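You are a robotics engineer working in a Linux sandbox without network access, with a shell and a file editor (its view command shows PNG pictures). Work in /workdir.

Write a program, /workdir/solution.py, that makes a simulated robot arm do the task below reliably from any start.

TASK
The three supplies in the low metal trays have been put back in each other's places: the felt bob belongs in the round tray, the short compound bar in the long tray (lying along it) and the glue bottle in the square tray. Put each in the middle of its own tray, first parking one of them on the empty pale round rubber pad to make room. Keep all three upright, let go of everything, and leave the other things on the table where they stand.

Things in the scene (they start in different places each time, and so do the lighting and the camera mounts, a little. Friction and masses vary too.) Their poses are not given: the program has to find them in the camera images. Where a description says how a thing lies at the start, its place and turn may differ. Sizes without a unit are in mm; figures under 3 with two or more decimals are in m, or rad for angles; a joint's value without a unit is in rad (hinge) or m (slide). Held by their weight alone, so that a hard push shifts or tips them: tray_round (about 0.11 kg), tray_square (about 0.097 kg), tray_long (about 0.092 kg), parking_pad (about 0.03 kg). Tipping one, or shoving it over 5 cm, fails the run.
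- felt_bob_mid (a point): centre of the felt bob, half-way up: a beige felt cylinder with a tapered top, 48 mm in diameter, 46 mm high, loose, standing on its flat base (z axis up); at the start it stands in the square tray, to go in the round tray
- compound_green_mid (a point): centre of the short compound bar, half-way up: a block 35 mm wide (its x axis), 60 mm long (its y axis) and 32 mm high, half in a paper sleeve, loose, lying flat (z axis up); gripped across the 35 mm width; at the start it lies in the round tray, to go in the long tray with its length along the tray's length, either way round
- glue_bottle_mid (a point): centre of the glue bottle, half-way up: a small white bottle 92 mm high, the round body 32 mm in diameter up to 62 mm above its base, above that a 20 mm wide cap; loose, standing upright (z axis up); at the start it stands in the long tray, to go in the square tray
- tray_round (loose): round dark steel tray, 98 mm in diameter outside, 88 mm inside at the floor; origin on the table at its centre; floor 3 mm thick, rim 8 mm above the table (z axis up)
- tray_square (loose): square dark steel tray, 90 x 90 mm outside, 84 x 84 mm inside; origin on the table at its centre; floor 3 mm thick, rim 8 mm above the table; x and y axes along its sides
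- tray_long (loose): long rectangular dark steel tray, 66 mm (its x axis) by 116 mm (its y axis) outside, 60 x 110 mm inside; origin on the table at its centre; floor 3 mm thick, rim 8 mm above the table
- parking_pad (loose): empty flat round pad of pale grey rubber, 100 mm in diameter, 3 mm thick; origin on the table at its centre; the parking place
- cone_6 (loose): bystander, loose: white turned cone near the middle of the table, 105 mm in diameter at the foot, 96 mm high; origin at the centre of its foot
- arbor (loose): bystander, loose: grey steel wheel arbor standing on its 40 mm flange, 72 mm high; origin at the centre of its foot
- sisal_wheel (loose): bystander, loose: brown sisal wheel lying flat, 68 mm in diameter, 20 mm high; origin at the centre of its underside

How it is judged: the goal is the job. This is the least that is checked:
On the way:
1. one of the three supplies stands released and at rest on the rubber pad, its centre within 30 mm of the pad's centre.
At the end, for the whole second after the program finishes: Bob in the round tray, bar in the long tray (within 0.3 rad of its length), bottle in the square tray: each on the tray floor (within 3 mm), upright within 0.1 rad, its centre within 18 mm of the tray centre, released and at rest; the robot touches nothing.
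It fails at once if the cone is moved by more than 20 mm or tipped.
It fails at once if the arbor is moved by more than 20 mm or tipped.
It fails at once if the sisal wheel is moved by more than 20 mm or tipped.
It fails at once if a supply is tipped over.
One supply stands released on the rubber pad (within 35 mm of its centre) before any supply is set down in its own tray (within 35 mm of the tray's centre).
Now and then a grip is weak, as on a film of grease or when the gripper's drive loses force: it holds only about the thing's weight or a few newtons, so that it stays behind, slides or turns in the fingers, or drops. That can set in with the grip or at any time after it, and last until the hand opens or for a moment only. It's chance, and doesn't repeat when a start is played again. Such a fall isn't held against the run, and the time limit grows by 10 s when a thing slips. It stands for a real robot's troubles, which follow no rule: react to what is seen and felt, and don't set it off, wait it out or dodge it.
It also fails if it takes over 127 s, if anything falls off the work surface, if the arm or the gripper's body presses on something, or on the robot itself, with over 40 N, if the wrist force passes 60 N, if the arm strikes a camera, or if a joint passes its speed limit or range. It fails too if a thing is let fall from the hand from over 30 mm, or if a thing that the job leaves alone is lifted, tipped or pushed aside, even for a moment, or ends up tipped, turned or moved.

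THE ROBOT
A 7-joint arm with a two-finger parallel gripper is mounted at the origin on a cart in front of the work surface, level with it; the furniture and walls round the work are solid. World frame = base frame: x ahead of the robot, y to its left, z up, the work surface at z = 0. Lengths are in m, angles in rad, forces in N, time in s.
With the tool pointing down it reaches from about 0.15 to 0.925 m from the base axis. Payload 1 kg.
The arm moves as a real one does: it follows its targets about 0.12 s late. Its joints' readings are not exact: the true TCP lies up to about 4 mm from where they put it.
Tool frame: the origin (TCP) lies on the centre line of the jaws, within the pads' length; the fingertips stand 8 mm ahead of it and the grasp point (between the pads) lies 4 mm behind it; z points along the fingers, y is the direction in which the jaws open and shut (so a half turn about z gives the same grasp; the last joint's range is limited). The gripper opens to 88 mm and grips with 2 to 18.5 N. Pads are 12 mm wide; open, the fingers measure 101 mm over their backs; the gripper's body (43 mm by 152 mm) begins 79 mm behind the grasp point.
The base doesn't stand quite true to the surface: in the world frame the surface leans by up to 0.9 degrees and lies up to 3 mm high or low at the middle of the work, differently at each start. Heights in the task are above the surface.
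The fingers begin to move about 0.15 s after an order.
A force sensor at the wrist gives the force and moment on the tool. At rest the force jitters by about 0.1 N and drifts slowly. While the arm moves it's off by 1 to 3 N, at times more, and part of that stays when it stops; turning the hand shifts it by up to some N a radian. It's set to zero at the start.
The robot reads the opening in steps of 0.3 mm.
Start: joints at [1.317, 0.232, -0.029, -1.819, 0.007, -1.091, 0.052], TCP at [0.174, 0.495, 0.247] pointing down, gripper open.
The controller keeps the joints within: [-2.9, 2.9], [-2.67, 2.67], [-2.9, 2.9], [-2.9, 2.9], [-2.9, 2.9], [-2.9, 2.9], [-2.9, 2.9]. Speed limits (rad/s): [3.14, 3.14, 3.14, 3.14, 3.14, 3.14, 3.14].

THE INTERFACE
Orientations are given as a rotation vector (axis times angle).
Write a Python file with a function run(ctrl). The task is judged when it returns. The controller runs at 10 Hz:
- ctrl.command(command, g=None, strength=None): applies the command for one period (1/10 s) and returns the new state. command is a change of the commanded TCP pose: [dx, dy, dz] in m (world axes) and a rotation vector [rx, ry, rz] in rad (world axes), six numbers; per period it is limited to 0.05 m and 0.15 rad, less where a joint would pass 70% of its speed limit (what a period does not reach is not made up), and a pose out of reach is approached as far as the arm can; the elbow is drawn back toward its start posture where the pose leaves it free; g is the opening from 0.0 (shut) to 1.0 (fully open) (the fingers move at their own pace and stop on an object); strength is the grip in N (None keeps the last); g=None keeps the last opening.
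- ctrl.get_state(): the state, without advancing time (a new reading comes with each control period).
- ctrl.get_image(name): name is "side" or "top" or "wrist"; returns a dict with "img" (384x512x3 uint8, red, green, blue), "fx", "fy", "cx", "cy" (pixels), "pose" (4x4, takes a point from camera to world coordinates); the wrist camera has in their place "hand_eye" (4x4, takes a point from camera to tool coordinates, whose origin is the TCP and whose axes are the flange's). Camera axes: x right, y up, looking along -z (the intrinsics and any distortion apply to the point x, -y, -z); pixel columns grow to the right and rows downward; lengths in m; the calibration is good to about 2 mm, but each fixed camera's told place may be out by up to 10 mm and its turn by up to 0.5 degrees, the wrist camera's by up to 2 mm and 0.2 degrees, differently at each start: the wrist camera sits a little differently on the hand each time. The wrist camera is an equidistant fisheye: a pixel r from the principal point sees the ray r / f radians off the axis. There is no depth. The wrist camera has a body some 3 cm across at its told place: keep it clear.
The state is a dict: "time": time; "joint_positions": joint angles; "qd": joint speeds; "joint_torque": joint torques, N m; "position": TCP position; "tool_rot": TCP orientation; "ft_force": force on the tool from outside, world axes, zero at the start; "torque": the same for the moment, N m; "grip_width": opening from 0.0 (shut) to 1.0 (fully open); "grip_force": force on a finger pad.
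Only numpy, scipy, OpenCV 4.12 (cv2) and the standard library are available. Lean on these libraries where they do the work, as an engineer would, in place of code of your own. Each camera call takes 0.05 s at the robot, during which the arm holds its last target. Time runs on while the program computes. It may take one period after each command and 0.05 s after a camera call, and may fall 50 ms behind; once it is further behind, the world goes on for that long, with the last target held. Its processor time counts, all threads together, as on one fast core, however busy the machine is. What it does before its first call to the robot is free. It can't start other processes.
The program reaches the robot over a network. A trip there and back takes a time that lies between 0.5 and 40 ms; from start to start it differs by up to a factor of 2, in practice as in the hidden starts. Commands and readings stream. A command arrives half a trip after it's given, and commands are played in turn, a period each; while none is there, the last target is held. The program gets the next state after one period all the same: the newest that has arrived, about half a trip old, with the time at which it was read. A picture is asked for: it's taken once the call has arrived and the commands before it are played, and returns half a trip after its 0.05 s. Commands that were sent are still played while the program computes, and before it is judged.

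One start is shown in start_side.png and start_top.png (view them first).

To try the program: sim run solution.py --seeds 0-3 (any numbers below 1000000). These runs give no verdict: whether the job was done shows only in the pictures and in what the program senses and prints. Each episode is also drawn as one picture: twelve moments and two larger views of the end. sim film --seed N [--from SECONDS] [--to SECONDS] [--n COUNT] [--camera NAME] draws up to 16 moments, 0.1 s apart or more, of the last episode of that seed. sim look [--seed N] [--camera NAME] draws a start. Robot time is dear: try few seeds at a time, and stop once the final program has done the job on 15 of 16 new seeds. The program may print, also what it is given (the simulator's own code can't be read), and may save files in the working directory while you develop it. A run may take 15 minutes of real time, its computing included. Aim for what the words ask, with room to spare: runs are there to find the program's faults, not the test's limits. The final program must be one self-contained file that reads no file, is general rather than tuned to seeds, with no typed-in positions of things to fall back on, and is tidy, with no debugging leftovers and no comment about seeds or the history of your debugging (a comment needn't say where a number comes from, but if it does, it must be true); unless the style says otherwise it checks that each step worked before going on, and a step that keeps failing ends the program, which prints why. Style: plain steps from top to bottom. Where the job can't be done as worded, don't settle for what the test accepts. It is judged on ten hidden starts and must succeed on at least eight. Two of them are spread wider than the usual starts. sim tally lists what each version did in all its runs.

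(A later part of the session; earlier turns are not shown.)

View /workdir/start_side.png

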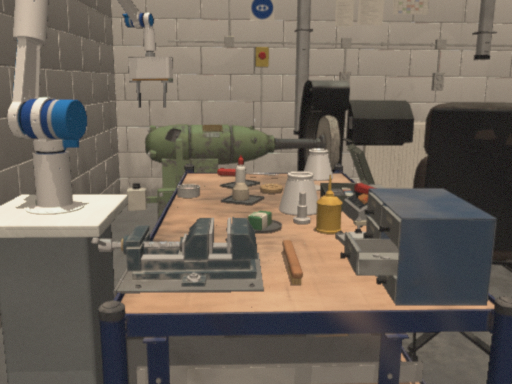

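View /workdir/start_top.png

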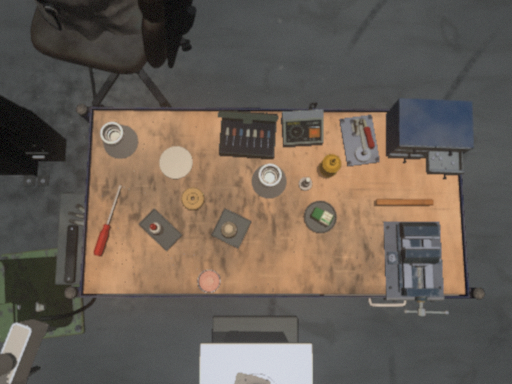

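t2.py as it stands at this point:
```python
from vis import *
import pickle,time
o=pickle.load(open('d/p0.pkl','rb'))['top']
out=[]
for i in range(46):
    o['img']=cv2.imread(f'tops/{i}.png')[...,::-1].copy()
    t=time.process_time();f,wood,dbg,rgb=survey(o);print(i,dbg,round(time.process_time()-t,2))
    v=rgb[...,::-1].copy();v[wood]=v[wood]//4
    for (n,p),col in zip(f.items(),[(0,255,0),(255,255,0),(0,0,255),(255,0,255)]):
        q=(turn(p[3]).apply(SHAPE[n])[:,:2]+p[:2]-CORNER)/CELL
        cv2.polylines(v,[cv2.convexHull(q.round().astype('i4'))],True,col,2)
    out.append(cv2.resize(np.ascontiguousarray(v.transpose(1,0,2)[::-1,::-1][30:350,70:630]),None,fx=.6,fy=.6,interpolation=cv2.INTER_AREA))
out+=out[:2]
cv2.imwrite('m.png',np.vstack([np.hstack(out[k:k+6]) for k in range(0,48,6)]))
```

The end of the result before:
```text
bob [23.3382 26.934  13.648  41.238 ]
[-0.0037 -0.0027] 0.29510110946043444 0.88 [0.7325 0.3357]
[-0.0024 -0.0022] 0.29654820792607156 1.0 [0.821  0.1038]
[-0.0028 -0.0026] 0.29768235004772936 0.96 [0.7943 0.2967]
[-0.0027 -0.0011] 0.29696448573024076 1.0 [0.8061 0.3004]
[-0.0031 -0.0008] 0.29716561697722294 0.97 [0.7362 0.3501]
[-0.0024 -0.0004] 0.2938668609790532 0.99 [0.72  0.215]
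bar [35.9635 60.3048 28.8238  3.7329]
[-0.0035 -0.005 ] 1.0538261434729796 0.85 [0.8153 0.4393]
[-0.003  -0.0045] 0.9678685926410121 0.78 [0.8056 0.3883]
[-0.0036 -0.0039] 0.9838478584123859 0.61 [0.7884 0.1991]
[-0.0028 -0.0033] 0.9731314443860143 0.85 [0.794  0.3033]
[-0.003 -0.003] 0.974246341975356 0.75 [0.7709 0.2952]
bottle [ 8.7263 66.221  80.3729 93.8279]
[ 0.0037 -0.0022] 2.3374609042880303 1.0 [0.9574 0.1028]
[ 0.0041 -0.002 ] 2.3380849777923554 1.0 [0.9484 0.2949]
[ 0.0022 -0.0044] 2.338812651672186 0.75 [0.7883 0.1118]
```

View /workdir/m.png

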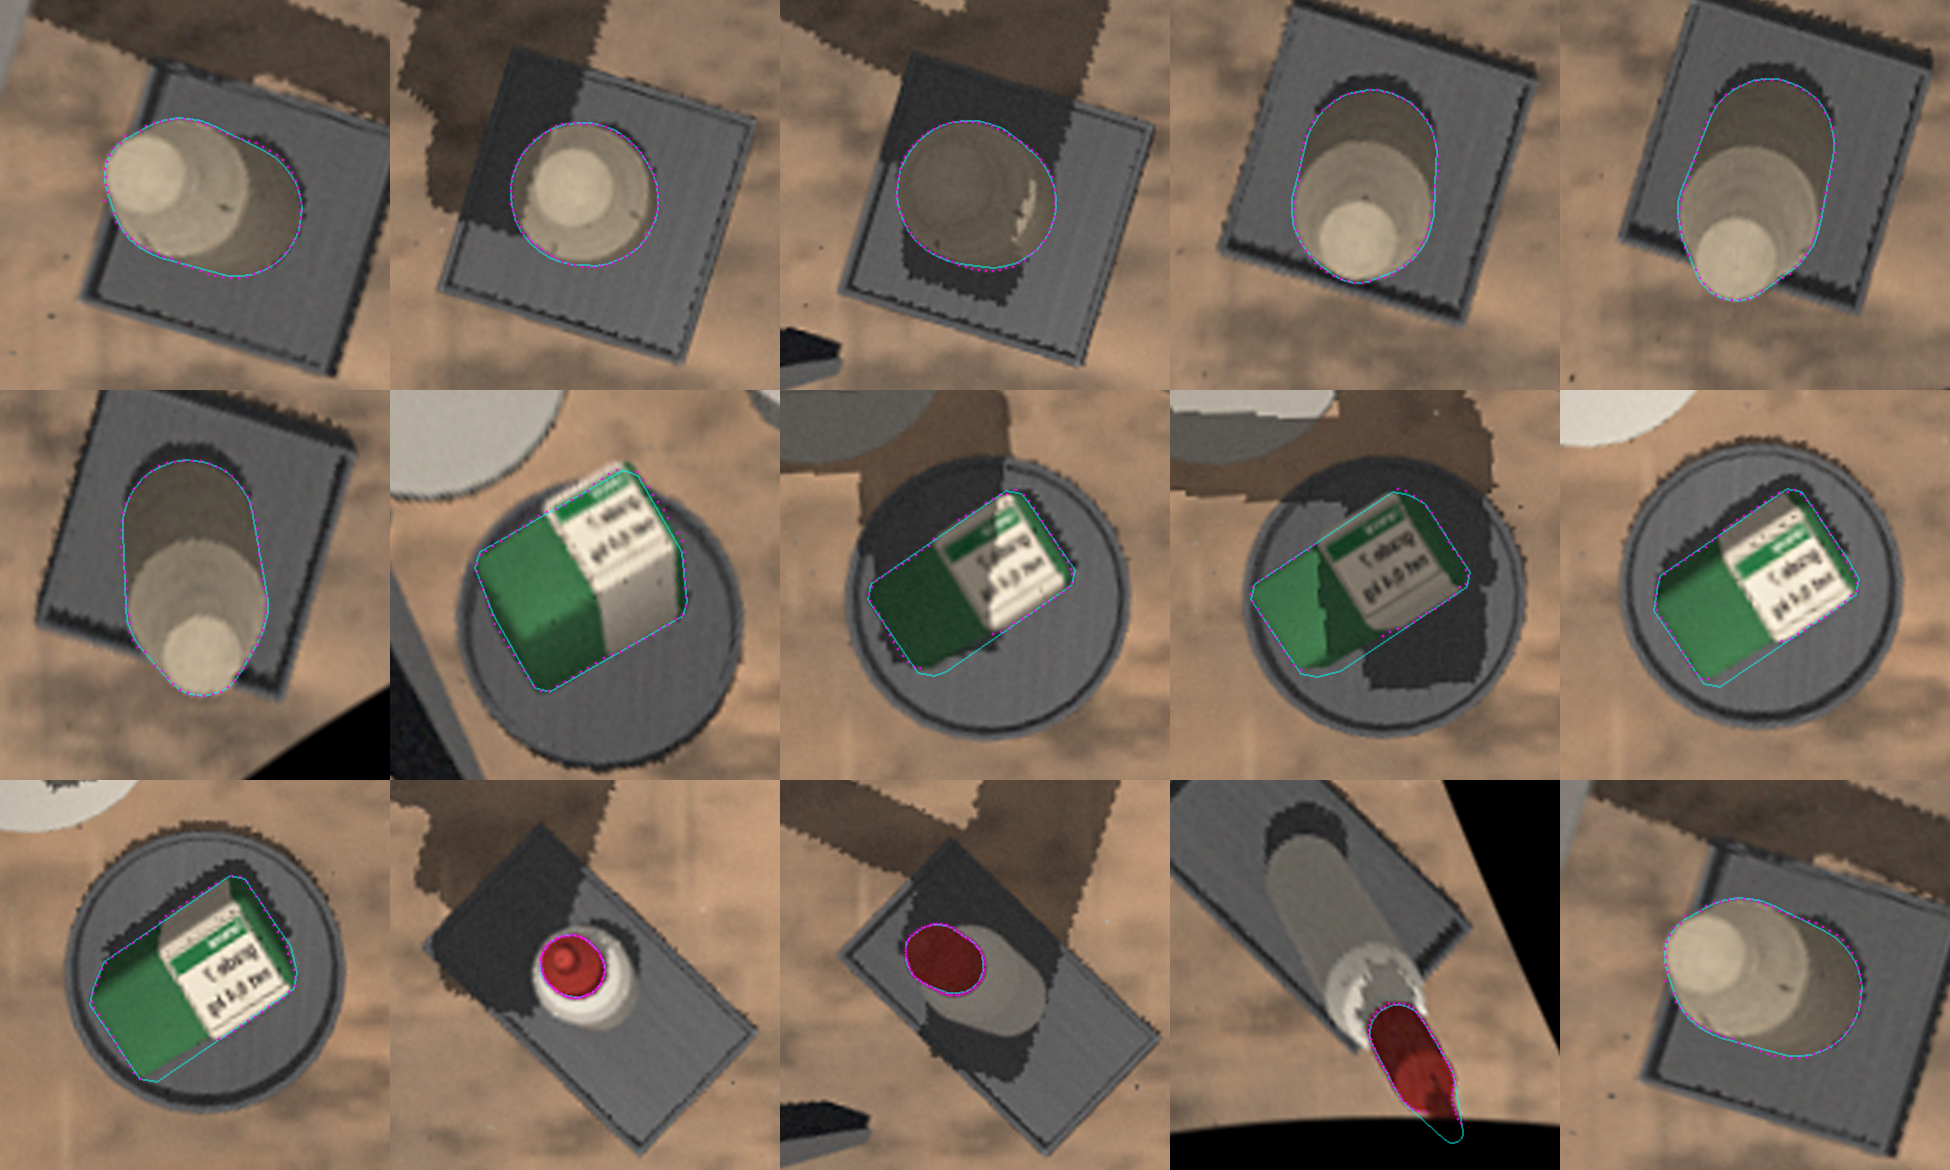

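```bash
cd /workdir; cat > solution.py <<'E'
"""Put three swapped supplies back in their own trays, parking the bar on the pad first.

The top camera finds the trays, the pad and the clutter; the wrist camera measures them closely.
Supplies are carried low and round the clutter, so that one that slips lands on its feet.
A pose is [x, y, z, yaw] in metres and radians; a thing's z is that of its underside.
"""
import cv2
import numpy as np
from scipy import ndimage, optimize, sparse
from scipy.spatial.transform import Rotation

MM = 0.001
PERIOD = 0.1
TRIES = 6

FLOOR = 0.003        # thickness of the tray floors and of the pad
HOVER = 0.165        # height of the TCP for looking and for empty travel, above all clutter
CARRY_LOW = 0.018    # lift of a carried supply: clears the rims
CARRY_HIGH = 0.145   # lift where there is no way round the clutter
BERTH = 0.048        # room needed about the tool's axis to carry low
FULL_OPENING = 0.088
JAW_ROOM = 0.026     # opening beyond the width of a supply
STRENGTH = 18.0

MAP_CELL, MAP_CORNER, MAP_SIZE = 0.002, np.array([0.15, -0.7]), (400, 700)   # the arm's reach


def lathe(*profile):
    """Points on a turned body with the given (radius, height) profile."""
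    angle = np.linspace(0, 2 * np.pi, 36, endpoint=False)
    return np.vstack([np.c_[r * np.cos(angle), r * np.sin(angle), z + 0 * angle] for r, z in profile])


def block(width, length, height):
    return np.array([[x * width / 2, y * length / 2, z] for x in (-1, 1) for y in (-1, 1) for z in (0, height)])


# Convex shapes as the cameras see them. The bottle is known by its red cap.
SHAPE = {
    "round tray": lathe((0.047, 0), (0.0487, 0.008)),
    "square tray": block(0.090, 0.090, 0.008),
    "long tray": block(0.066, 0.116, 0.008),
    "pad": lathe((0.050, 0), (0.050, 0.003)),
    "bob": lathe((0.0235, 0), (0.0235, 0.027), (0.013, 0.042)),
    "bar": np.vstack([block(0.034, 0.054, 0.027), block(0.029, 0.059, 0.027), block(0.029, 0.054, 0.030)]),
    "bottle": lathe((0.0087, 0.066), (0.0087, 0.080), (0.003, 0.092)),
}
SYMMETRY = {"square tray": np.pi / 2, "long tray": np.pi, "bar": np.pi}   # the rest are round
PLACES = ("round tray", "long tray", "square tray", "pad")
FOUND_IN = {"bob": "square tray", "bar": "round tray", "bottle": "long tray"}
WIDTH = {"bob": 0.048, "bar": 0.035, "bottle": 0.032}
GRIP_HEIGHT = {"bob": 0.018, "bar": 0.019, "bottle": 0.028}   # TCP above the supply's underside


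class Failed(Exception):
    """A step did not work and the job cannot go on."""


def turn(yaw):
    return Rotation.from_euler("z", yaw)


def pointing_down(yaw):
    return Rotation.from_euler("xz", [np.pi, yaw])


def wrap(angle, period):
    return (angle + period / 2) % period - period / 2


def bearing(pose):
    """The yaw at which the last joint is in the middle of its range."""
    return np.arctan2(pose[1], pose[0])


# ---------------------------------------------------------------- arm

class Arm:
    """Moves the tool, always pointing down, and keeps track of the commanded pose."""

    def __init__(self, ctrl):
        self.ctrl = ctrl
        self.state = ctrl.get_state()
        self.rotation = Rotation.from_rotvec(self.state["tool_rot"])
        self.pose = np.r_[self.state["position"], bearing(self.rotation.apply([1, 0, 0]))]

    @property
    def opening(self):
        return self.state["grip_width"] * FULL_OPENING

    def step(self, pose, opening=None):
        rotation = pointing_down(pose[3])
        change = np.r_[pose[:3] - self.pose[:3], (rotation * self.rotation.inv()).as_rotvec()]
        self.state = self.ctrl.command(change, None if opening is None else opening / FULL_OPENING, STRENGTH)
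        self.pose, self.rotation = np.array(pose), rotation

    def glide(self, waypoints, speed, stop=lambda: False):
        """Follow the waypoints with gentle ramps. False if `stop` cut the move short."""
        path = np.vstack([self.pose, waypoints])
        along = np.r_[0, np.cumsum(np.linalg.norm(np.diff(path, axis=0) * [1, 1, 1, speed], axis=1))]
        ramp = speed / 0.4
        done = pace = 0
        while done < along[-1]:
            pace = min(speed, pace + ramp * PERIOD, np.sqrt(1.5 * ramp * (along[-1] - done)) + 0.002)
            done += pace * PERIOD
            self.step(np.array([np.interp(done, along, column) for column in path.T]))
            if stop():
                return False
        return True

    def settle(self):
        """Wait until the tool rests at the commanded pose."""
        for _ in range(20):
            self.step(self.pose)
            error = np.linalg.norm(self.state["position"] - self.pose[:3])
            if error < 2.5 * MM and np.abs(self.state["qd"]).max() < 0.02:
                return
        raise Failed(f"the arm did not come to rest at {self.pose.round(3)}")

    def set_fingers(self, opening):
        """Move the fingers and wait until they stop."""
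        seen = []
        while len(seen) < 4 or (abs(seen[-1] - seen[-2]) > 0.4 * MM and len(seen) < 25):
            self.step(self.pose, opening)
            seen.append(self.opening)

    def hover(self, pose, yaw):
        """Go straight up if need be, then across to above the pose."""
        if self.pose[2] < HOVER:
            self.glide([*self.pose[:2], HOVER, self.pose[3]], 0.2)
        self.glide([*pose[:2], HOVER, yaw], 0.35)
        self.settle()

    def picture(self, in_hand=False):
        """A wrist picture with the camera's pose: in the world, or as if the tool were at the origin."""
        shot = self.ctrl.get_image("wrist")
        tool = np.eye(4)
        if in_hand:
            tool[:3, :3] = pointing_down(0).as_matrix()
        else:
            self.state = self.ctrl.get_state()
            tool[:3, :3] = Rotation.from_rotvec(self.state["tool_rot"]).as_matrix()
            tool[:3, 3] = self.state["position"]
        return {**shot, "pose": tool @ shot["hand_eye"]}


# ---------------------------------------------------------------- vision

def plan_view(shot, corner, size, cell, z):
    """The picture projected onto the level plane at height z: columns along x, rows along y."""
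    x, y = np.meshgrid(*(corner[i] + cell * np.arange(size[i]) for i in (0, 1)))
    ray = (np.dstack([x, y, np.full_like(x, z)]) - shot["pose"][:3, 3]) @ shot["pose"][:3, :3]
    if "hand_eye" in shot:
        off_axis = np.hypot(ray[..., 0], ray[..., 1]) + 1e-9
        scale = np.arctan2(off_axis, -ray[..., 2]) / off_axis
    else:
        scale = -1 / ray[..., 2]
    u = shot["cx"] + shot["fx"] * scale * ray[..., 0]
    v = shot["cy"] - shot["fy"] * scale * ray[..., 1]
    return cv2.remap(shot["img"], u.astype(np.float32), v.astype(np.float32), cv2.INTER_LINEAR)


def tint_of(rgb):
    """Log red/green and log green/blue, which shadows leave alone. Clipped red is made up for."""
    level = np.log(rgb.astype(np.float32) + 4)
    red, yellow = level[..., 0] - level[..., 1], level[..., 1] - level[..., 2]
    return np.dstack([np.where(rgb[..., 0] > 248, np.maximum(red, 0.85 * yellow), red), yellow])


def wood_tint(tint):
    return np.median(tint[tint.min(axis=2) > 0.12], axis=0)


def colour_of(supply, tint):
    """Where a tint, taken relative to the wood's, is the supply's own."""
    if supply == "bottle":
        return tint[..., 0] > 0.35
    if supply == "bar":
        return (tint[..., 0] < -0.45) & (tint[..., 1] > -0.05)
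    return np.linalg.norm(tint - [-0.09, -0.04], axis=2) < 0.055


def outline(shot, name, pose, z):
    """Corners and outward normals of a thing's silhouette in the plan view at height z."""
    eye = shot["pose"][:3, 3]
    ray = turn(pose[3]).apply(SHAPE[name]) + pose[:3] - eye
    flat = eye[:2] + ray[:, :2] * (z - eye[2]) / ray[:, 2:]
    corners = flat[cv2.convexHull((flat / MM).astype(np.float32), returnPoints=False)[:, 0]]
    sides = np.roll(corners, -1, axis=0) - corners
    return corners, sides[:, ::-1] * [1, -1] / np.linalg.norm(sides, axis=1, keepdims=True)


def spread_along(corners, normals, count=72):
    """Evenly spaced points on an outline, with their normals."""
    loop = np.vstack([corners, corners[:1]])
    along = np.r_[0, np.cumsum(np.linalg.norm(np.diff(loop, axis=0), axis=1))]
    at = (np.arange(count) + 0.5) * along[-1] / count
    points = np.c_[np.interp(at, along, loop[:, 0]), np.interp(at, along, loop[:, 1])]
    return points, normals[np.searchsorted(along, at) - 1]


def locate(shot, name, guess, reach, turns=(0,)):
    """Fit a thing's silhouette to the colour edges within `reach` of the guess.

    Returns the pose and the share of the outline that lies on an edge.
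    The height of a tray or the pad is fitted too, from its apparent size.
    """
    z = guess[2] + SHAPE[name][:, 2].mean()
    span = round(reach / MM)
    corner = guess[:2] - (span + 90) * MM
    rgb = plan_view(shot, corner, (2 * span + 181,) * 2, MM, z)
    tint = cv2.GaussianBlur(tint_of(cv2.GaussianBlur(rgb, (0, 0), 0.6)), (0, 0), 1)
    gy, gx = np.gradient(tint, axis=(0, 1))
    edge = np.dstack([(gx * gx).sum(2), (gx * gy).sum(2), (gy * gy).sum(2)])
    evidence = cv2.GaussianBlur(edge / (edge[..., :1] + edge[..., 2:] + 0.015 ** 2), (0, 0), 1)
    own = np.zeros(tint.shape[:2])
    if name in WIDTH:
        own += colour_of(name, tint - wood_tint(tint_of(shot["img"][::4, ::4])))

    # Every shift and turn gets votes for edges along its outline and the right colour inside it.
    def around(image, point):
        col, row = np.round((point - corner) / MM).astype(int)
        return image[row - span:row + span + 1, col - span:col + span + 1]

    votes = np.zeros((len(turns), 2 * span + 1, 2 * span + 1))
    for vote, yaw in zip(votes, turns):
        for point, (nx, ny) in zip(*spread_along(*outline(shot, name, guess + [0, 0, 0, yaw], z))):
            vote += around(evidence, point) @ [nx * nx - ny * ny / 2, 3 * nx * ny, ny * ny - nx * nx / 2]
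            vote += 0.5 * around(own, point - 4 * MM * np.array([nx, ny]))
    best, row, col = np.unravel_index(votes.argmax(), votes.shape)
    pose = guess + [(col - span) * MM, (row - span) * MM, 0, turns[best]]

    # The winner is drawn onto the nearest edges.
    free = np.diag([MM, MM, MM, 0.03])[[True, True, name in PLACES, name in SYMMETRY]]
    for search in (3.5, 2.5):
        points, normals = spread_along(*outline(shot, name, pose, z))
        steps = np.arange(-search, search, 0.1)
        probes = (points[:, None] - corner) / MM + steps[:, None] * normals[:, None]
        nx, ny = normals.T
        across = np.einsum("psk,kp->ps", cv2.remap(edge, probes.astype(np.float32), None, cv2.INTER_CUBIC),
                           [nx * nx, 2 * nx * ny, ny * ny])
        peak = across.argmax(axis=1)
        sharp = (across.max(axis=1) > 0.012 ** 2) & (peak > 0) & (peak < len(steps) - 1)
        if sharp.sum() < 10:
            return pose, 0.0
        seen = (points + MM * steps[peak, None] * normals)[sharp]

        def misfit(change):
            corners, facing = outline(shot, name, pose + change @ free, z)
            return (seen @ facing.T - (corners * facing).sum(axis=1)).max(axis=1) / MM

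        fit = optimize.least_squares(misfit, np.zeros(len(free)), loss="cauchy", max_nfev=6)
        pose = pose + fit.x @ free
    return pose, np.sum(np.abs(fit.fun) < 1.5) / len(points)


def distance_to(corners, corner=MAP_CORNER, size=MAP_SIZE):
    """Map of the distance to a convex shape, negative inside it."""
    mask = np.zeros(size[::-1], np.uint8)
    cells = np.round(16 * (corners[:, :2] - corner) / MAP_CELL).astype(np.int32)
    cv2.fillConvexPoly(mask, cv2.convexHull(cells), 1, shift=4)
    return room_about(mask) - room_about(1 - mask)


def room_about(mask):
    return MAP_CELL * cv2.distanceTransform((mask == 0).astype(np.uint8), cv2.DIST_L2, 5)


def read_map(grid, xy):
    return ndimage.map_coordinates(grid, ((np.atleast_2d(xy) - MAP_CORNER) / MAP_CELL).T[::-1], order=1)


def find_places(top):
    """Rough poses of the trays and the pad in the top picture, and the map of bare wood."""
    rgb = cv2.GaussianBlur(plan_view(top, MAP_CORNER, MAP_SIZE, MAP_CELL, FLOOR), (0, 0), 1)
    tint = tint_of(rgb)
    tint -= wood_tint(tint)
    wood = ndimage.median_filter(np.linalg.norm(tint, axis=2) < 0.09, 3)
    grey = tint.sum(axis=2) < -0.2
    light = rgb[..., 1] / np.median(rgb[wood, 1])
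    even = ndimage.morphological_gradient(light, 3) < 0.04
    dark, pale = grey & (light < 0.95), grey * (0.3 + 0.3 * (light > 0.95) + 0.4 * even)
    holds = {FOUND_IN[s]: ndimage.maximum_filter(colour_of(s, tint), 31) for s in ("bar", "bottle")}

    def share(image, mask):
        return cv2.filter2D(image.astype(np.float32), -1, mask / mask.sum())

    places, vacant = {}, np.ones(wood.shape)
    for name in PLACES:
        yaws = np.arange(0, SYMMETRY.get(name, 0.1), np.pi / 18)
        scores = []
        for yaw in yaws:
            gap = distance_to(turn(yaw).apply(SHAPE[name]), -40 * MAP_CELL, (81, 81))
            inside = share(pale, gap < -3 * MM) if name == "pad" else share(dark, abs(gap + 9 * MM) < 6 * MM)
            scores.append(inside * share(wood, abs(gap - 7 * MM) < 4 * MM))
        scores = np.array(scores) * vacant * (0.5 + 0.5 * holds.get(name, 1))
        if scores.max() < 0.4:
            raise Failed(f"the top camera does not show the {name}")
        best, row, col = np.unravel_index(scores.argmax(), scores.shape)
        places[name] = np.r_[MAP_CORNER + MAP_CELL * np.array([col, row]), 0, yaws[best]]
        cv2.circle(vacant, (int(col), int(row)), 25, 0, -1)
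    return places, wood


# ---------------------------------------------------------------- the table

class Table:
    """Where things are: poses by name, the plane of the surface and the map of clutter."""

    def __init__(self, top, rough, wood, poses):
        self.poses = poses
        spots = np.array([poses[name][:3] for name in PLACES])
        self.middle = spots.mean(axis=0)
        spots -= self.middle
        damping = 0.1 * np.eye(2)   # keeps the slope small across places that lie in a row
        self.slope = np.linalg.lstsq(np.r_[spots[:, :2], damping], np.r_[spots[:, 2], 0, 0], rcond=None)[0]

        # Clutter is whatever is neither wood nor one of ours, less the top camera's offset.
        offset = np.mean([poses[name][:2] - rough[name][:2] for name in PLACES], axis=0)
        clutter = ~ndimage.shift(wood, offset[::-1] / MAP_CELL, order=0)
        for name, pose in poses.items():
            clutter &= distance_to(outline(top, name, pose, FLOOR)[0]) > (14 if name == "bottle" else 9) * MM
        self.clutter = ndimage.binary_opening(clutter, np.ones((2, 2)))

    def floor(self, xy):
        """Height of a tray floor at xy."""
        return self.middle[2] + (xy - self.middle[:2]) @ self.slope + FLOOR

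    def footprint(self, name):
        pose = self.poses[name]
        return distance_to(turn(pose[3]).apply(SHAPE[name]) + pose[:3])

    def room(self, supply):
        """Map of the distance to the nearest thing that the hand must miss while it moves the supply."""
        others = [self.footprint(name) < (8 * MM if name == "bottle" else 0) for name in WIDTH if name != supply]
        return room_about(np.any([self.clutter, *others], axis=0))

    def hand_yaw(self, supply, pose, near):
        """A yaw for holding the supply at the pose, with the hand's long body away from other things."""
        yaws = bearing(pose) + np.linspace(-1.2, 1.2, 25)
        if supply == "bar":
            yaws = bearing(pose) + wrap(pose[3] + np.pi / 2 - bearing(pose), np.pi) + np.pi * np.arange(-1, 2)
            yaws = yaws[abs(yaws - bearing(pose)) < 2.1]
        room = self.room(supply)
        body = np.outer([-0.076, -0.055, 0.055, 0.076], [0, 1, 0])
        crowding = [np.maximum(0.04 - read_map(room, pose[:2] + turn(yaw).apply(body)[:, :2]), 0).sum()
                    for yaw in yaws]
        return yaws[np.argmin(crowding + 0.01 * abs(yaws - near))]

    def route(self, supply, start, goal):
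        """Tool poses that carry the supply over bare wood where possible, and high over clutter."""
        room = self.room(supply)
        rims = np.min([self.footprint(name) for name in PLACES], axis=0)
        cost = np.interp(room, [BERTH + 0.002, BERTH + 0.007, BERTH + 0.035], [60, 4, 1]) + 3 * (rims < 0.025)
        stride = 3
        cost = cost[::stride, ::stride]
        node = np.arange(cost.size).reshape(cost.shape)
        links = [(node[:, :-1], node[:, 1:], 1), (node[:-1], node[1:], 1),
                 (node[:-1, :-1], node[1:, 1:], 2 ** 0.5), (node[:-1, 1:], node[1:, :-1], 2 ** 0.5)]
        graph = sum(sparse.csr_matrix((length * (cost.flat[a.ravel()] + cost.flat[b.ravel()]), (a.ravel(), b.ravel())),
                                      (cost.size, cost.size)) for a, b, length in links)
        first, last = (node[tuple(np.round((p[:2] - MAP_CORNER) / MAP_CELL / stride).astype(int)[::-1])]
                       for p in (start, goal))
        onward = sparse.csgraph.dijkstra(graph, directed=False, indices=last, return_predecessors=True)[1]
        nodes = [first]
        while nodes[-1] != last:
            nodes.append(onward[nodes[-1]])
        xy = MAP_CORNER + MAP_CELL * stride * np.transpose(np.unravel_index(nodes, cost.shape))[:, ::-1]
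        xy = np.vstack([start[:2], ndimage.gaussian_filter1d(xy, 2.5, axis=0, mode="nearest"), goal[:2]])

        lift = np.where(ndimage.maximum_filter1d(read_map(room, xy) < BERTH, 5), CARRY_HIGH, CARRY_LOW)
        lift[-1] = CARRY_LOW
        path = np.repeat(np.c_[xy, self.floor(xy) + GRIP_HEIGHT[supply] + lift,
                               np.linspace(start[3], goal[3], len(xy))], 2, axis=0)
        path[2::2, 2] = path[1:-1:2, 2]   # changes of height are made on the spot
        return path


# ---------------------------------------------------------------- steps

def measure_place(shot, name, guess):
    pose, match = locate(shot, name, guess, 0.03, (-0.1, 0, 0.1) if name in SYMMETRY else (0,))
    return pose if match > 0.6 and abs(pose[2]) < 0.02 else None


def measure_supply(shot, name, guess):
    turns = np.arange(-np.pi / 2, np.pi / 2, 0.15) if name in SYMMETRY else (0,)
    for reach in (0.03, 0.12):
        pose, match = locate(shot, name, guess, reach, turns)
        if match > 0.6:
            return pose
    return None


def look_for(arm, measure, name, guess, yaw):
    """Measure a thing from straight above, turning the hand for another view if need be."""
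    for swing in (0, 0.7, -0.7):
        arm.hover(guess, np.clip(yaw + swing, bearing(guess) - 2.1, bearing(guess) + 2.1))
        pose = measure(arm.picture(), name, guess)
        if pose is not None:
            return pose
    raise Failed(f"the wrist camera does not show the {name} upright near {guess[:2].round(3)}")


def survey(arm):
    """Find the places from above, then visit each to measure it and the supply in it."""
    top = arm.ctrl.get_image("top")
    rough, wood = find_places(top)
    poses = {}
    for place in sorted(PLACES, key=lambda name: -rough[name][1]):
        poses[place] = look_for(arm, measure_place, place, rough[place], bearing(rough[place]))
        for supply in (name for name in FOUND_IN if FOUND_IN[name] == place):
            poses[supply] = look_for(arm, measure_supply, supply, poses[place] + [0, 0, FLOOR, 0], arm.pose[3])
    return Table(top, rough, wood, poses)


def grasp(arm, table, supply):
    """Line the hand up with the supply, go down and close on it. True if it is held."""
    pose = table.poses[supply]
    arm.step(arm.pose, WIDTH[supply] + JAW_ROOM)
    pose = look_for(arm, measure_supply, supply, pose, table.hand_yaw(supply, pose, bearing(pose)))
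    table.poses[supply] = pose
    yaw = table.hand_yaw(supply, pose, arm.pose[3])
    arm.hover(pose, yaw)

    unloaded = arm.state["ft_force"][2]

    def blocked():
        return arm.state["ft_force"][2] - unloaded > 6

    grip = np.r_[pose[:2], table.floor(pose[:2]) + GRIP_HEIGHT[supply], yaw]
    if not (arm.glide(grip + [0, 0, 0.04, 0], 0.15, blocked) and arm.glide(grip, 0.06, blocked)):
        print(f"The hand met something on its way down to the {supply}.")
        arm.glide(arm.pose + [0, 0, 0.02, 0], 0.15)
        return False
    arm.settle()
    arm.set_fingers(0)
    if abs(arm.opening - WIDTH[supply]) > 5 * MM:
        print(f"The fingers closed to {arm.opening / MM:.0f} mm, which is not the {supply}.")
        return False
    return True


def carry(arm, table, supply, place):
    """Carry the supply to above the place while watching it; stop at once if it slips."""
    goal = table.poses[place].copy()
    goal[3] = table.hand_yaw(supply, goal, arm.pose[3])
    nominal = np.array([0, 0, -GRIP_HEIGHT[supply], np.pi / 2])
    gripped, _ = locate(arm.picture(in_hand=True), supply, nominal, 0.006)
    width = arm.opening

    def slipped():
        if arm.opening < width - 4 * MM:
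            return True
        pose, match = locate(arm.picture(in_hand=True), supply, gripped, 0.012)
        return False

    if not arm.glide(table.route(supply, arm.pose, goal), 0.15, slipped):
        print(f"The {supply} slipped at {arm.state['time']:.1f} s.")


def set_down(arm, table, supply):
    """Lower the supply until the wrist feels it land."""
    arm.settle()
    lowest = table.floor(arm.pose[:2]) + GRIP_HEIGHT[supply] - 4 * MM
    unloaded = arm.state["ft_force"][2]

    def landed():
        return arm.state["ft_force"][2] - unloaded > 2

    if not arm.glide([*arm.pose[:2], lowest, arm.pose[3]], 0.015, landed):
        arm.step(np.r_[arm.pose[:2], arm.state["position"][2] + 0.5 * MM, arm.pose[3]])


def let_go(arm, supply):
    for _ in range(3):
        arm.set_fingers(WIDTH[supply] + JAW_ROOM)
        if arm.opening > WIDTH[supply] + JAW_ROOM / 2:
            return
    raise Failed(f"the fingers do not open to let go of the {supply}")


def is_placed(arm, table, supply, place):
    """Look where the supply was left. True if it stands in the middle of the place."""
    guess = np.r_[arm.pose[:2], table.floor(arm.pose[:2]), arm.pose[3] + np.pi / 2]
    pose = table.poses[supply] = look_for(arm, measure_supply, supply, guess, arm.pose[3])
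    if np.linalg.norm((pose - table.poses[place])[:2]) > 0.05:
        return False
    table.poses[place] = look_for(arm, measure_place, place, table.poses[place], arm.pose[3])
    error = pose - table.poses[place]
    off = np.linalg.norm(error[:2])
    askew = abs(wrap(error[3], np.pi)) if (supply, place) == ("bar", "long tray") else 0
    print(f"{supply} on {place}: {off / MM:.1f} mm off centre, {askew:.2f} rad askew at {arm.state['time']:.1f} s")
    return off < 8 * MM and askew < 0.15


def move(arm, table, supply, place):
    for _ in range(TRIES):
        if grasp(arm, table, supply):
            carry(arm, table, supply, place)
            if arm.opening > WIDTH[supply] - 5 * MM:
                set_down(arm, table, supply)
        let_go(arm, supply)
        if is_placed(arm, table, supply, place):
            return
    raise Failed(f"the {supply} is not on the {place} after {TRIES} tries")


def run(ctrl):
    cv2.setNumThreads(1)
    arm = Arm(ctrl)
    try:
        table = survey(arm)
        move(arm, table, "bar", "pad")
        move(arm, table, "bob", "round tray")
        move(arm, table, "bottle", "square tray")
        move(arm, table, "bar", "long tray")
        print("All three supplies stand in their own trays.")
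    except Failed as reason:
        print(f"Stopped: {reason}.")
E
cat > wrap.txt <<'E'


# ======== development recorder
import pickle as _pk, time as _t
_run, _locate = run, locate
_L = {'steps': [], 'fits': [], 'marks': []}
class _Rec:
    def __init__(s, c): s.c = c; s.t = 0
    def command(s, c, g=None, st=None):
        r = s.c.command(c, g, st); s.t = r['time']; _L['steps'].append((np.array(c), g, r)); return r
    def get_state(s): return s.c.get_state()
    def get_image(s, n):
        im = s.c.get_image(n)
        if n == 'top': _L.setdefault('top', im)
        return im
def locate(shot, name, guess, reach, turns=(0,)):
    t = _t.process_time(); r = _locate(shot, name, guess, reach, turns)
    _L['fits'].append((_R.t, shot, name, guess.copy(), reach, turns, r, _t.process_time() - t)); return r
def _mark(n):
    f = globals()[n]
    def g(*a):
        _L['marks'].append((_R.t, n, [x for x in a if isinstance(x, str)]))
        for x in a:
            if isinstance(x, Table): _L['table'] = dict(x.__dict__)
        return f(*a)
    globals()[n] = g
for _n in ('grasp', 'carry', 'set_down', 'let_go', 'is_placed'): _mark(_n)
def run(ctrl):
    global _R
    _R = _Rec(ctrl)
    try: _run(_R)
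    finally:
        tag = '%06d' % (int(_L['top']['img'].astype(int).sum()) % 1000000)
        _pk.dump(_L, open(f'd/r{tag}.pkl', 'wb')); print('log', tag)
E
cat > t5.py <<'E'
from solution import *
import solution as S,pickle,time
o=pickle.load(open('d/p0.pkl','rb'))['top']
out=[];hops=0
for i in range(46):
    o['img']=cv2.imread(f'tops/{i}.png')[...,::-1].copy()
    f,wood=find_places(o);P={k:v.copy() for k,v in f.items()}
    rgb=plan_view(o,MAP_CORNER,MAP_SIZE,MAP_CELL,FLOOR)
    for s,t in FOUND_IN.items(): P[s]=P[t]+[0,0,.003,0]
    tint=tint_of(rgb);tint-=wood_tint(tint)
    m=colour_of('bottle',tint)&(distance_to(turn(0).apply(SHAPE['pad'])+P['long tray'][:3])<0)
    c=MAP_CORNER+MAP_CELL*np.argwhere(m).mean(0)[::-1];e=o['pose'][:3,3];P['bottle'][:2]=e[:2]+(c-e[:2])*(e[2]-.08)/e[2]
    T=Table(o,f,wood,P)
    v=rgb[...,::-1].copy();v[T.clutter]=v[T.clutter]//2+np.array([100,0,0],'u1')
    for (s,t),col in zip([('bar','pad'),('bob','round tray'),('bottle','square tray'),('bar','long tray')],[(0,255,0),(255,255,0),(255,255,255),(0,255,255)]):
        t0=time.process_time();p=T.route(s,P[s],P[t]);dt=time.process_time()-t0;P[s]=P[t]+[0,0,.003,0]
        q=((p[:,:2]-MAP_CORNER)/MAP_CELL).round().astype('i4');cv2.polylines(v,[q],False,col,2)
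        for a in q[p[:,2]>.1]: cv2.circle(v,tuple(map(int,a)),6,(0,0,255),-1)
        if p[:,2].max()>.1: hops+=1;print(i,s,t,'hop',read_map(T.room(s),p[:,:2]).min().round(3))
    out.append(cv2.resize(np.ascontiguousarray(v.transpose(1,0,2)[::-1,::-1][30:350,70:630]),None,fx=.6,fy=.6,interpolation=cv2.INTER_AREA))
print(hops,dt)
out+=out[:2]
cv2.imwrite('m.png',np.vstack([np.hstack(out[k:k+6]) for k in range(0,48,6)]))
E
python3 t5.py
```

View /workdir/m.png

```text
2 bottle square tray hop 0.048
10 bottle square tray hop 0.039
23 bottle square tray hop 0.044
23 bar long tray hop 0.045
38 bottle square tray hop 0.044
43 bar long tray hop 0.045
6 0.025929980000000796
```

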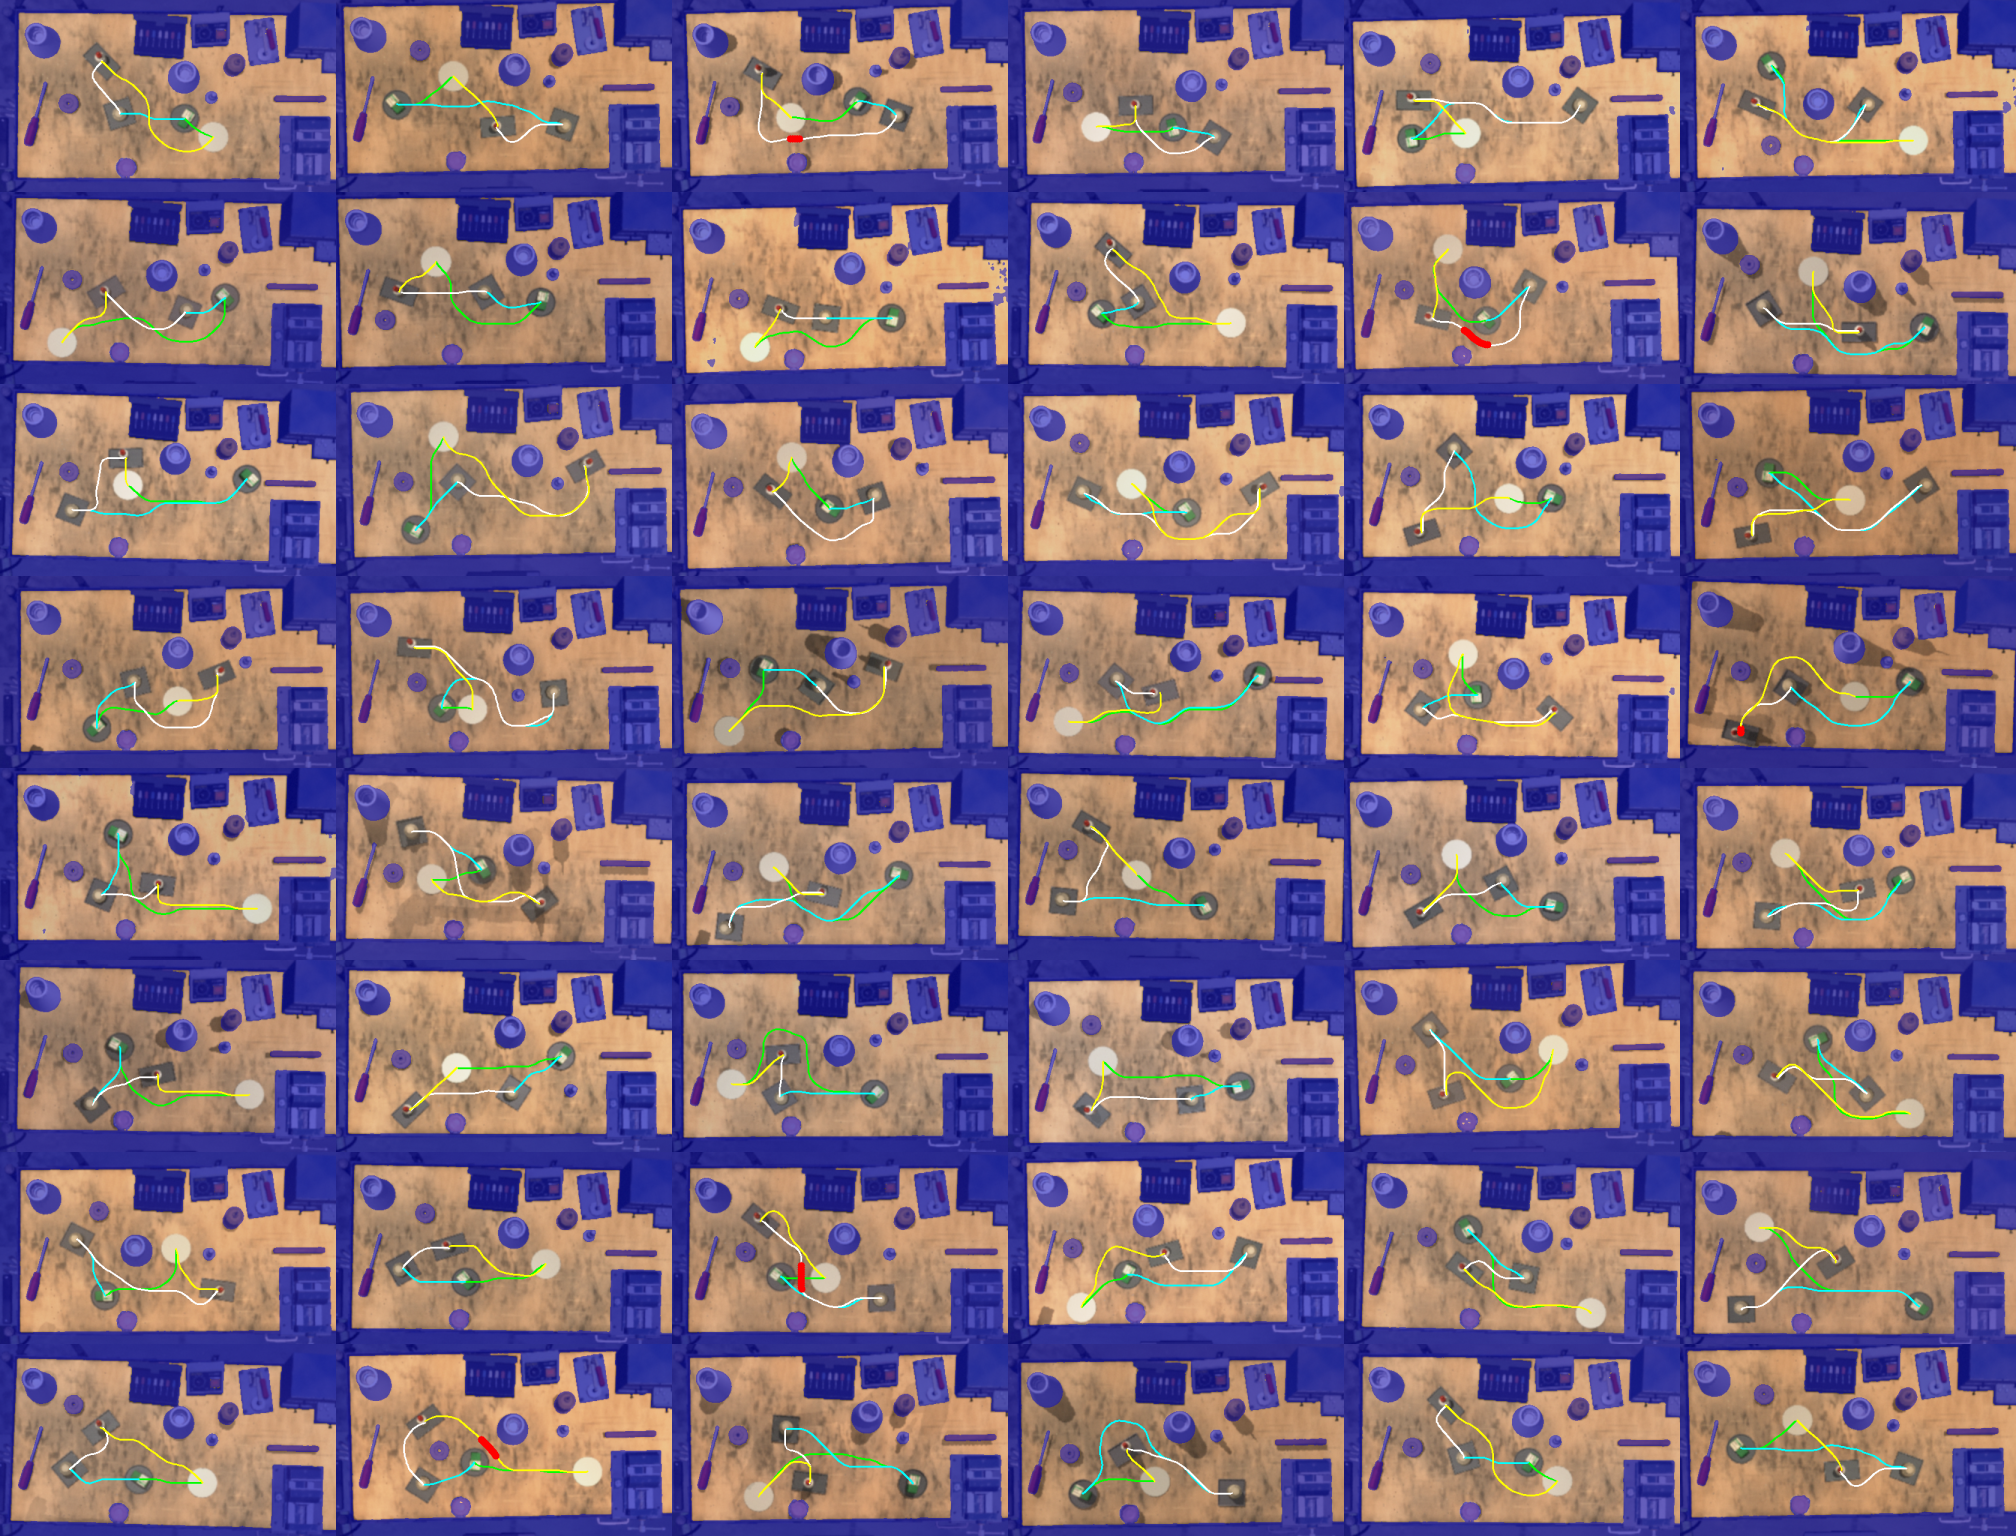

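```bash
cd /workdir; python3 - <<'E'
s=open('solution.py').read()
s=s.replace('BERTH = 0.048        # room needed about the tool\'s axis to carry low\n','')
s=s.replace('''   # TCP above the supply's underside
''','''   # TCP above the supply's underside
BERTH = {"bob": 0.045, "bar": 0.048, "bottle": 0.038}   # room needed about the tool's axis to carry low
''')
s=s.replace("np.interp(room, [BERTH + 0.002, BERTH + 0.007, BERTH + 0.035], [60, 4, 1])","np.interp(room, [BERTH[supply] + 0.002, BERTH[supply] + 0.007, 0.083], [60, 5, 1])")
s=s.replace("        lift = np.where(ndimage.maximum_filter1d(read_map(room, xy) < BERTH, 5), CARRY_HIGH, CARRY_LOW)","        tight = ndimage.maximum_filter1d(read_map(room, xy) < BERTH[supply], 5)\n        lift = np.where(tight, CARRY_HIGH, CARRY_LOW)")
open('solution.py','w').write(s)
E
cat solution.py wrap.txt > dev.py; time sim run dev.py --seeds 0
```

```text
seed 0: ran (6.38 s, 0.83 s of it while the program computed)
  peaks (forces smoothed over 0.04 s; joint_speed as a share of its limit): {'wrist_N': 0.46, 'joint_speed': 0.16}
  printed:
    Stopped: the arm did not come to rest at [0.684 0.22  0.165 0.311].
    log 509738
seed 0 drawn, picture: /workdir/pics/film_3_0.png
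1 run

real	0m9.589s
user	0m0.019s
sys	0m0.017s
```

```bash
cd /workdir; python3 -c "
import pickle,numpy as np
np.set_printoptions(precision=4,suppress=True,linewidth=200)
L=pickle.load(open('d/r509738.pkl','rb'))
for c,g,s in L['steps']: print(round(s['time'],2),c,s['position'],abs(s['qd']).max().round(3))
"
```

```text
0.98 [ 0.0067 -0.0036 -0.0011  0.0007 -0.0004 -0.0121] [0.1741 0.4949 0.2461] 0.031
1.08 [ 0.0134 -0.0072 -0.0021  0.      0.     -0.0241] [0.1795 0.4928 0.2456] 0.12
1.18 [ 0.02   -0.0108 -0.0032  0.      0.     -0.0362] [0.1925 0.4857 0.2438] 0.22
1.28 [ 0.0267 -0.0144 -0.0042  0.      0.     -0.0483] [0.2124 0.4751 0.2415] 0.325
1.38 [ 0.0267 -0.0144 -0.0042  0.      0.     -0.0483] [0.2377 0.4615 0.2378] 0.385
1.48 [ 0.0267 -0.0144 -0.0042  0.     -0.     -0.0483] [0.2643 0.447  0.2336] 0.409
1.58 [ 0.0267 -0.0144 -0.0042  0.      0.     -0.0483] [0.2905 0.4316 0.2285] 0.427
1.68 [ 0.0267 -0.0144 -0.0042 -0.     -0.     -0.0483] [0.317  0.4168 0.224 ] 0.44
1.78 [ 0.0267 -0.0144 -0.0042  0.      0.     -0.0483] [0.3436 0.4025 0.2198] 0.454
1.88 [ 0.0267 -0.0144 -0.0042 -0.      0.     -0.0483] [0.3702 0.3881 0.2156] 0.465
1.98 [ 0.0267 -0.0144 -0.0042  0.      0.     -0.0483] [0.3968 0.3737 0.2114] 0.473
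2.08 [ 0.0267 -0.0144 -0.0042  0.     -0.     -0.0483] [0.4235 0.3593 0.2071] 0.478
2.18 [ 0.0267 -0.0144 -0.0042 -0.      0.     -0.0483] [0.4502 0.345  0.2029] 0.479
2.28 [ 0.0267 -0.0144 -0.0042  0.      0.     -0.0483] [0.477  0.3307 0.1987] 0.479
2.38 [ 0.0267 -0.0144 -0.0042 -0.      0.     -0.0483] [0.5037 0.3163 0.1945] 0.477
2.48 [ 0.0267 -0.0144 -0.0042 -0.     -0.     -0.0483] [0.5304 0.3019 0.1903] 0.471
2.58 [ 0.0267 -0.0144 -0.0042  0.      0.     -0.0483] [0.5572 0.2872 0.1861] 0.461
2.68 [ 0.0267 -0.0144 -0.0042  0.     -0.     -0.0483] [0.5843 0.2717 0.1821] 0.453
2.78 [ 0.0265 -0.0143 -0.0042 -0.      0.     -0.0479] [0.6111 0.2565 0.178 ] 0.482
2.88 [ 0.0209 -0.0112 -0.0033  0.     -0.     -0.0377] [0.6369 0.2424 0.1739] 0.461
2.98 [ 0.015  -0.0081 -0.0024 -0.      0.     -0.0271] [0.6584 0.2304 0.1702] 0.376
3.08 [ 0.007  -0.0038 -0.0011  0.      0.     -0.0126] [0.6738 0.2217 0.1674] 0.245
3.18 [0. 0. 0. 0. 0. 0.] [0.6819 0.2182 0.1659] 0.112
3.28 [0. 0. 0. 0. 0. 0.] [0.6836 0.2188 0.1654] 0.11
3.38 [0. 0. 0. 0. 0. 0.] [0.6837 0.2202 0.1646] 0.098
3.48 [0. 0. 0. 0. 0. 0.] [0.684  0.221  0.1648] 0.089
3.58 [0. 0. 0. 0. 0. 0.] [0.6844 0.2211 0.1655] 0.084
3.68 [0. 0. 0. 0. 0. 0.] [0.6844 0.2209 0.1656] 0.082
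3.78 [0. 0. 0. 0. 0. 0.] [0.6843 0.2206 0.1655] 0.079
3.88 [0. 0. 0. 0. 0. 0.] [0.6842 0.2205 0.1654] 0.074
3.98 [0. 0. 0. 0. 0. 0.] [0.6842 0.2204 0.1654] 0.072
4.08 [0. 0. 0. 0. 0. 0.] [0.6842 0.2204 0.1654] 0.07
4.18 [0. 0. 0. 0. 0. 0.] [0.6842 0.2204 0.1654] 0.067
4.28 [0. 0. 0. 0. 0. 0.] [0.6842 0.2204 0.1654] 0.063
4.38 [0. 0. 0. 0. 0. 0.] [0.6842 0.2204 0.1654] 0.061
4.48 [0. 0. 0. 0. 0. 0.] [0.6842 0.2204 0.1654] 0.06
4.58 [0. 0. 0. 0. 0. 0.] [0.6842 0.2204 0.1654] 0.056
4.68 [0. 0. 0. 0. 0. 0.] [0.6842 0.2204 0.1654] 0.053
4.78 [0. 0. 0. 0. 0. 0.] [0.6842 0.2204 0.1654] 0.052
4.88 [0. 0. 0. 0. 0. 0.] [0.6842 0.2204 0.1654] 0.052
4.98 [0. 0. 0. 0. 0. 0.] [0.6842 0.2204 0.1654] 0.047
5.08 [0. 0. 0. 0. 0. 0.] [0.6842 0.2204 0.1654] 0.047
```

```bash
cd /workdir; python3 - <<'E'
s=open('solution.py').read()
s=s.replace('''            self.step(self.pose)
            error = np.linalg.norm(self.state["position"] - self.pose[:3])
            if error < 2.5 * MM and np.abs(self.state["qd"]).max() < 0.02:
                return
''','''            before = self.state
            self.step(self.pose)
            moved = np.linalg.norm(self.state["position"] - before["position"])
            turned = Rotation.from_rotvec(self.state["tool_rot"]) * Rotation.from_rotvec(before["tool_rot"]).inv()
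            error = np.linalg.norm(self.state["position"] - self.pose[:3])
            if error < 3 * MM and moved < 0.8 * MM and turned.magnitude() < 0.003:
                return
''')
open('solution.py','w').write(s)
E
cat solution.py wrap.txt > dev.py; time sim run dev.py --seeds 0
```

```text
seed 0: stopped at 61.08 s: the program stopped with an error, or used up its computing time (61.08 s, 1.12 s of it while the program computed)
  peaks (forces smoothed over 0.04 s; joint_speed as a share of its limit): {'wrist_N': 18.02, 'joint_speed': 0.32}
  printed:
    Traceback (most recent call last):
      File "/workdir/dev.py", line 558, in run
        _pk.dump(_L, open(f'd/r{tag}.pkl', 'wb')); print('log', tag)
        ~~~~~~~~^^^^^^^^^^^^^^^^^^^^^^^^^^^^^^^^^
    OSError: [Errno 27] File too large
    bar on pad: 1.1 mm off centre, 0.00 rad askew at 19.8 s
    bob on round tray: 2.1 mm off centre, 0.00 rad askew at 32.5 s
    bottle on square tray: 0.2 mm off centre, 0.00 rad askew at 43.6 s
    bar on long tray: 1.8 mm off centre, 0.05 rad askew at 61.1 s
    All three supplies stand in their own trays.
seed 0 drawn, picture: /workdir/pics/film_4_0.png
1 run

real	1m25.538s
user	0m0.036s
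sys	0m0.000s
```

View /workdir/pics/film_4_0.png

```bash
cd /workdir; ls -la d
```

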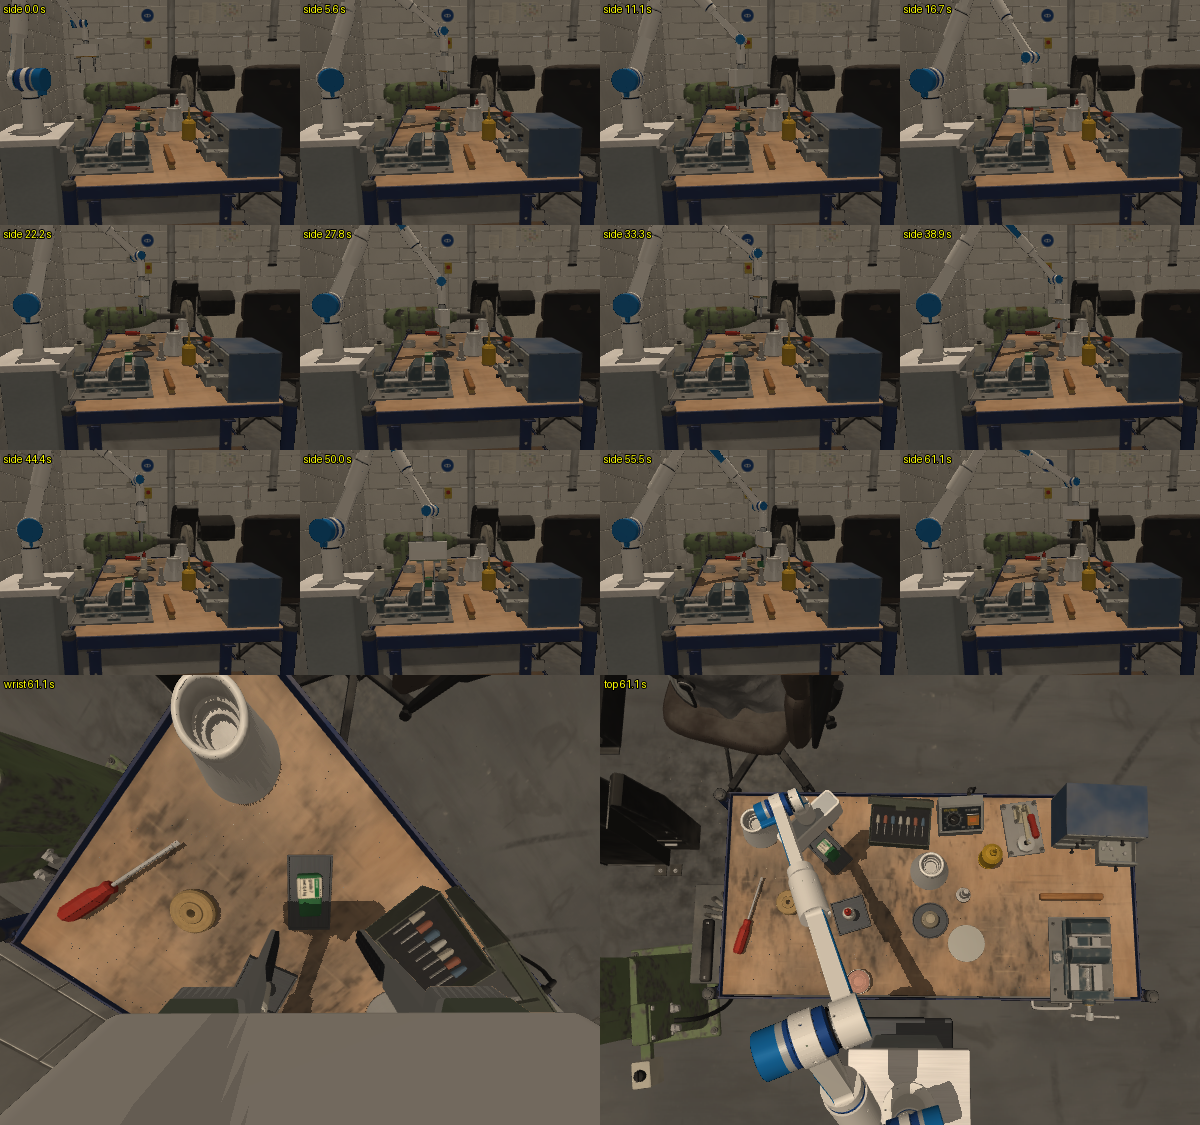

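```text
total 73120
drwxr-xr-x 2 agent agent     4096 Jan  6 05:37 .
drwxr-xr-x 5 agent agent     4096 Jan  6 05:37 ..
-rw-r--r-- 1 agent agent  1770461 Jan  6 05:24 p0.pkl
-rw-r--r-- 1 agent agent  5981472 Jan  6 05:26 p1.pkl
-rw-r--r-- 1 agent agent 67108864 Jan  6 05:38 r509738.pkl
```

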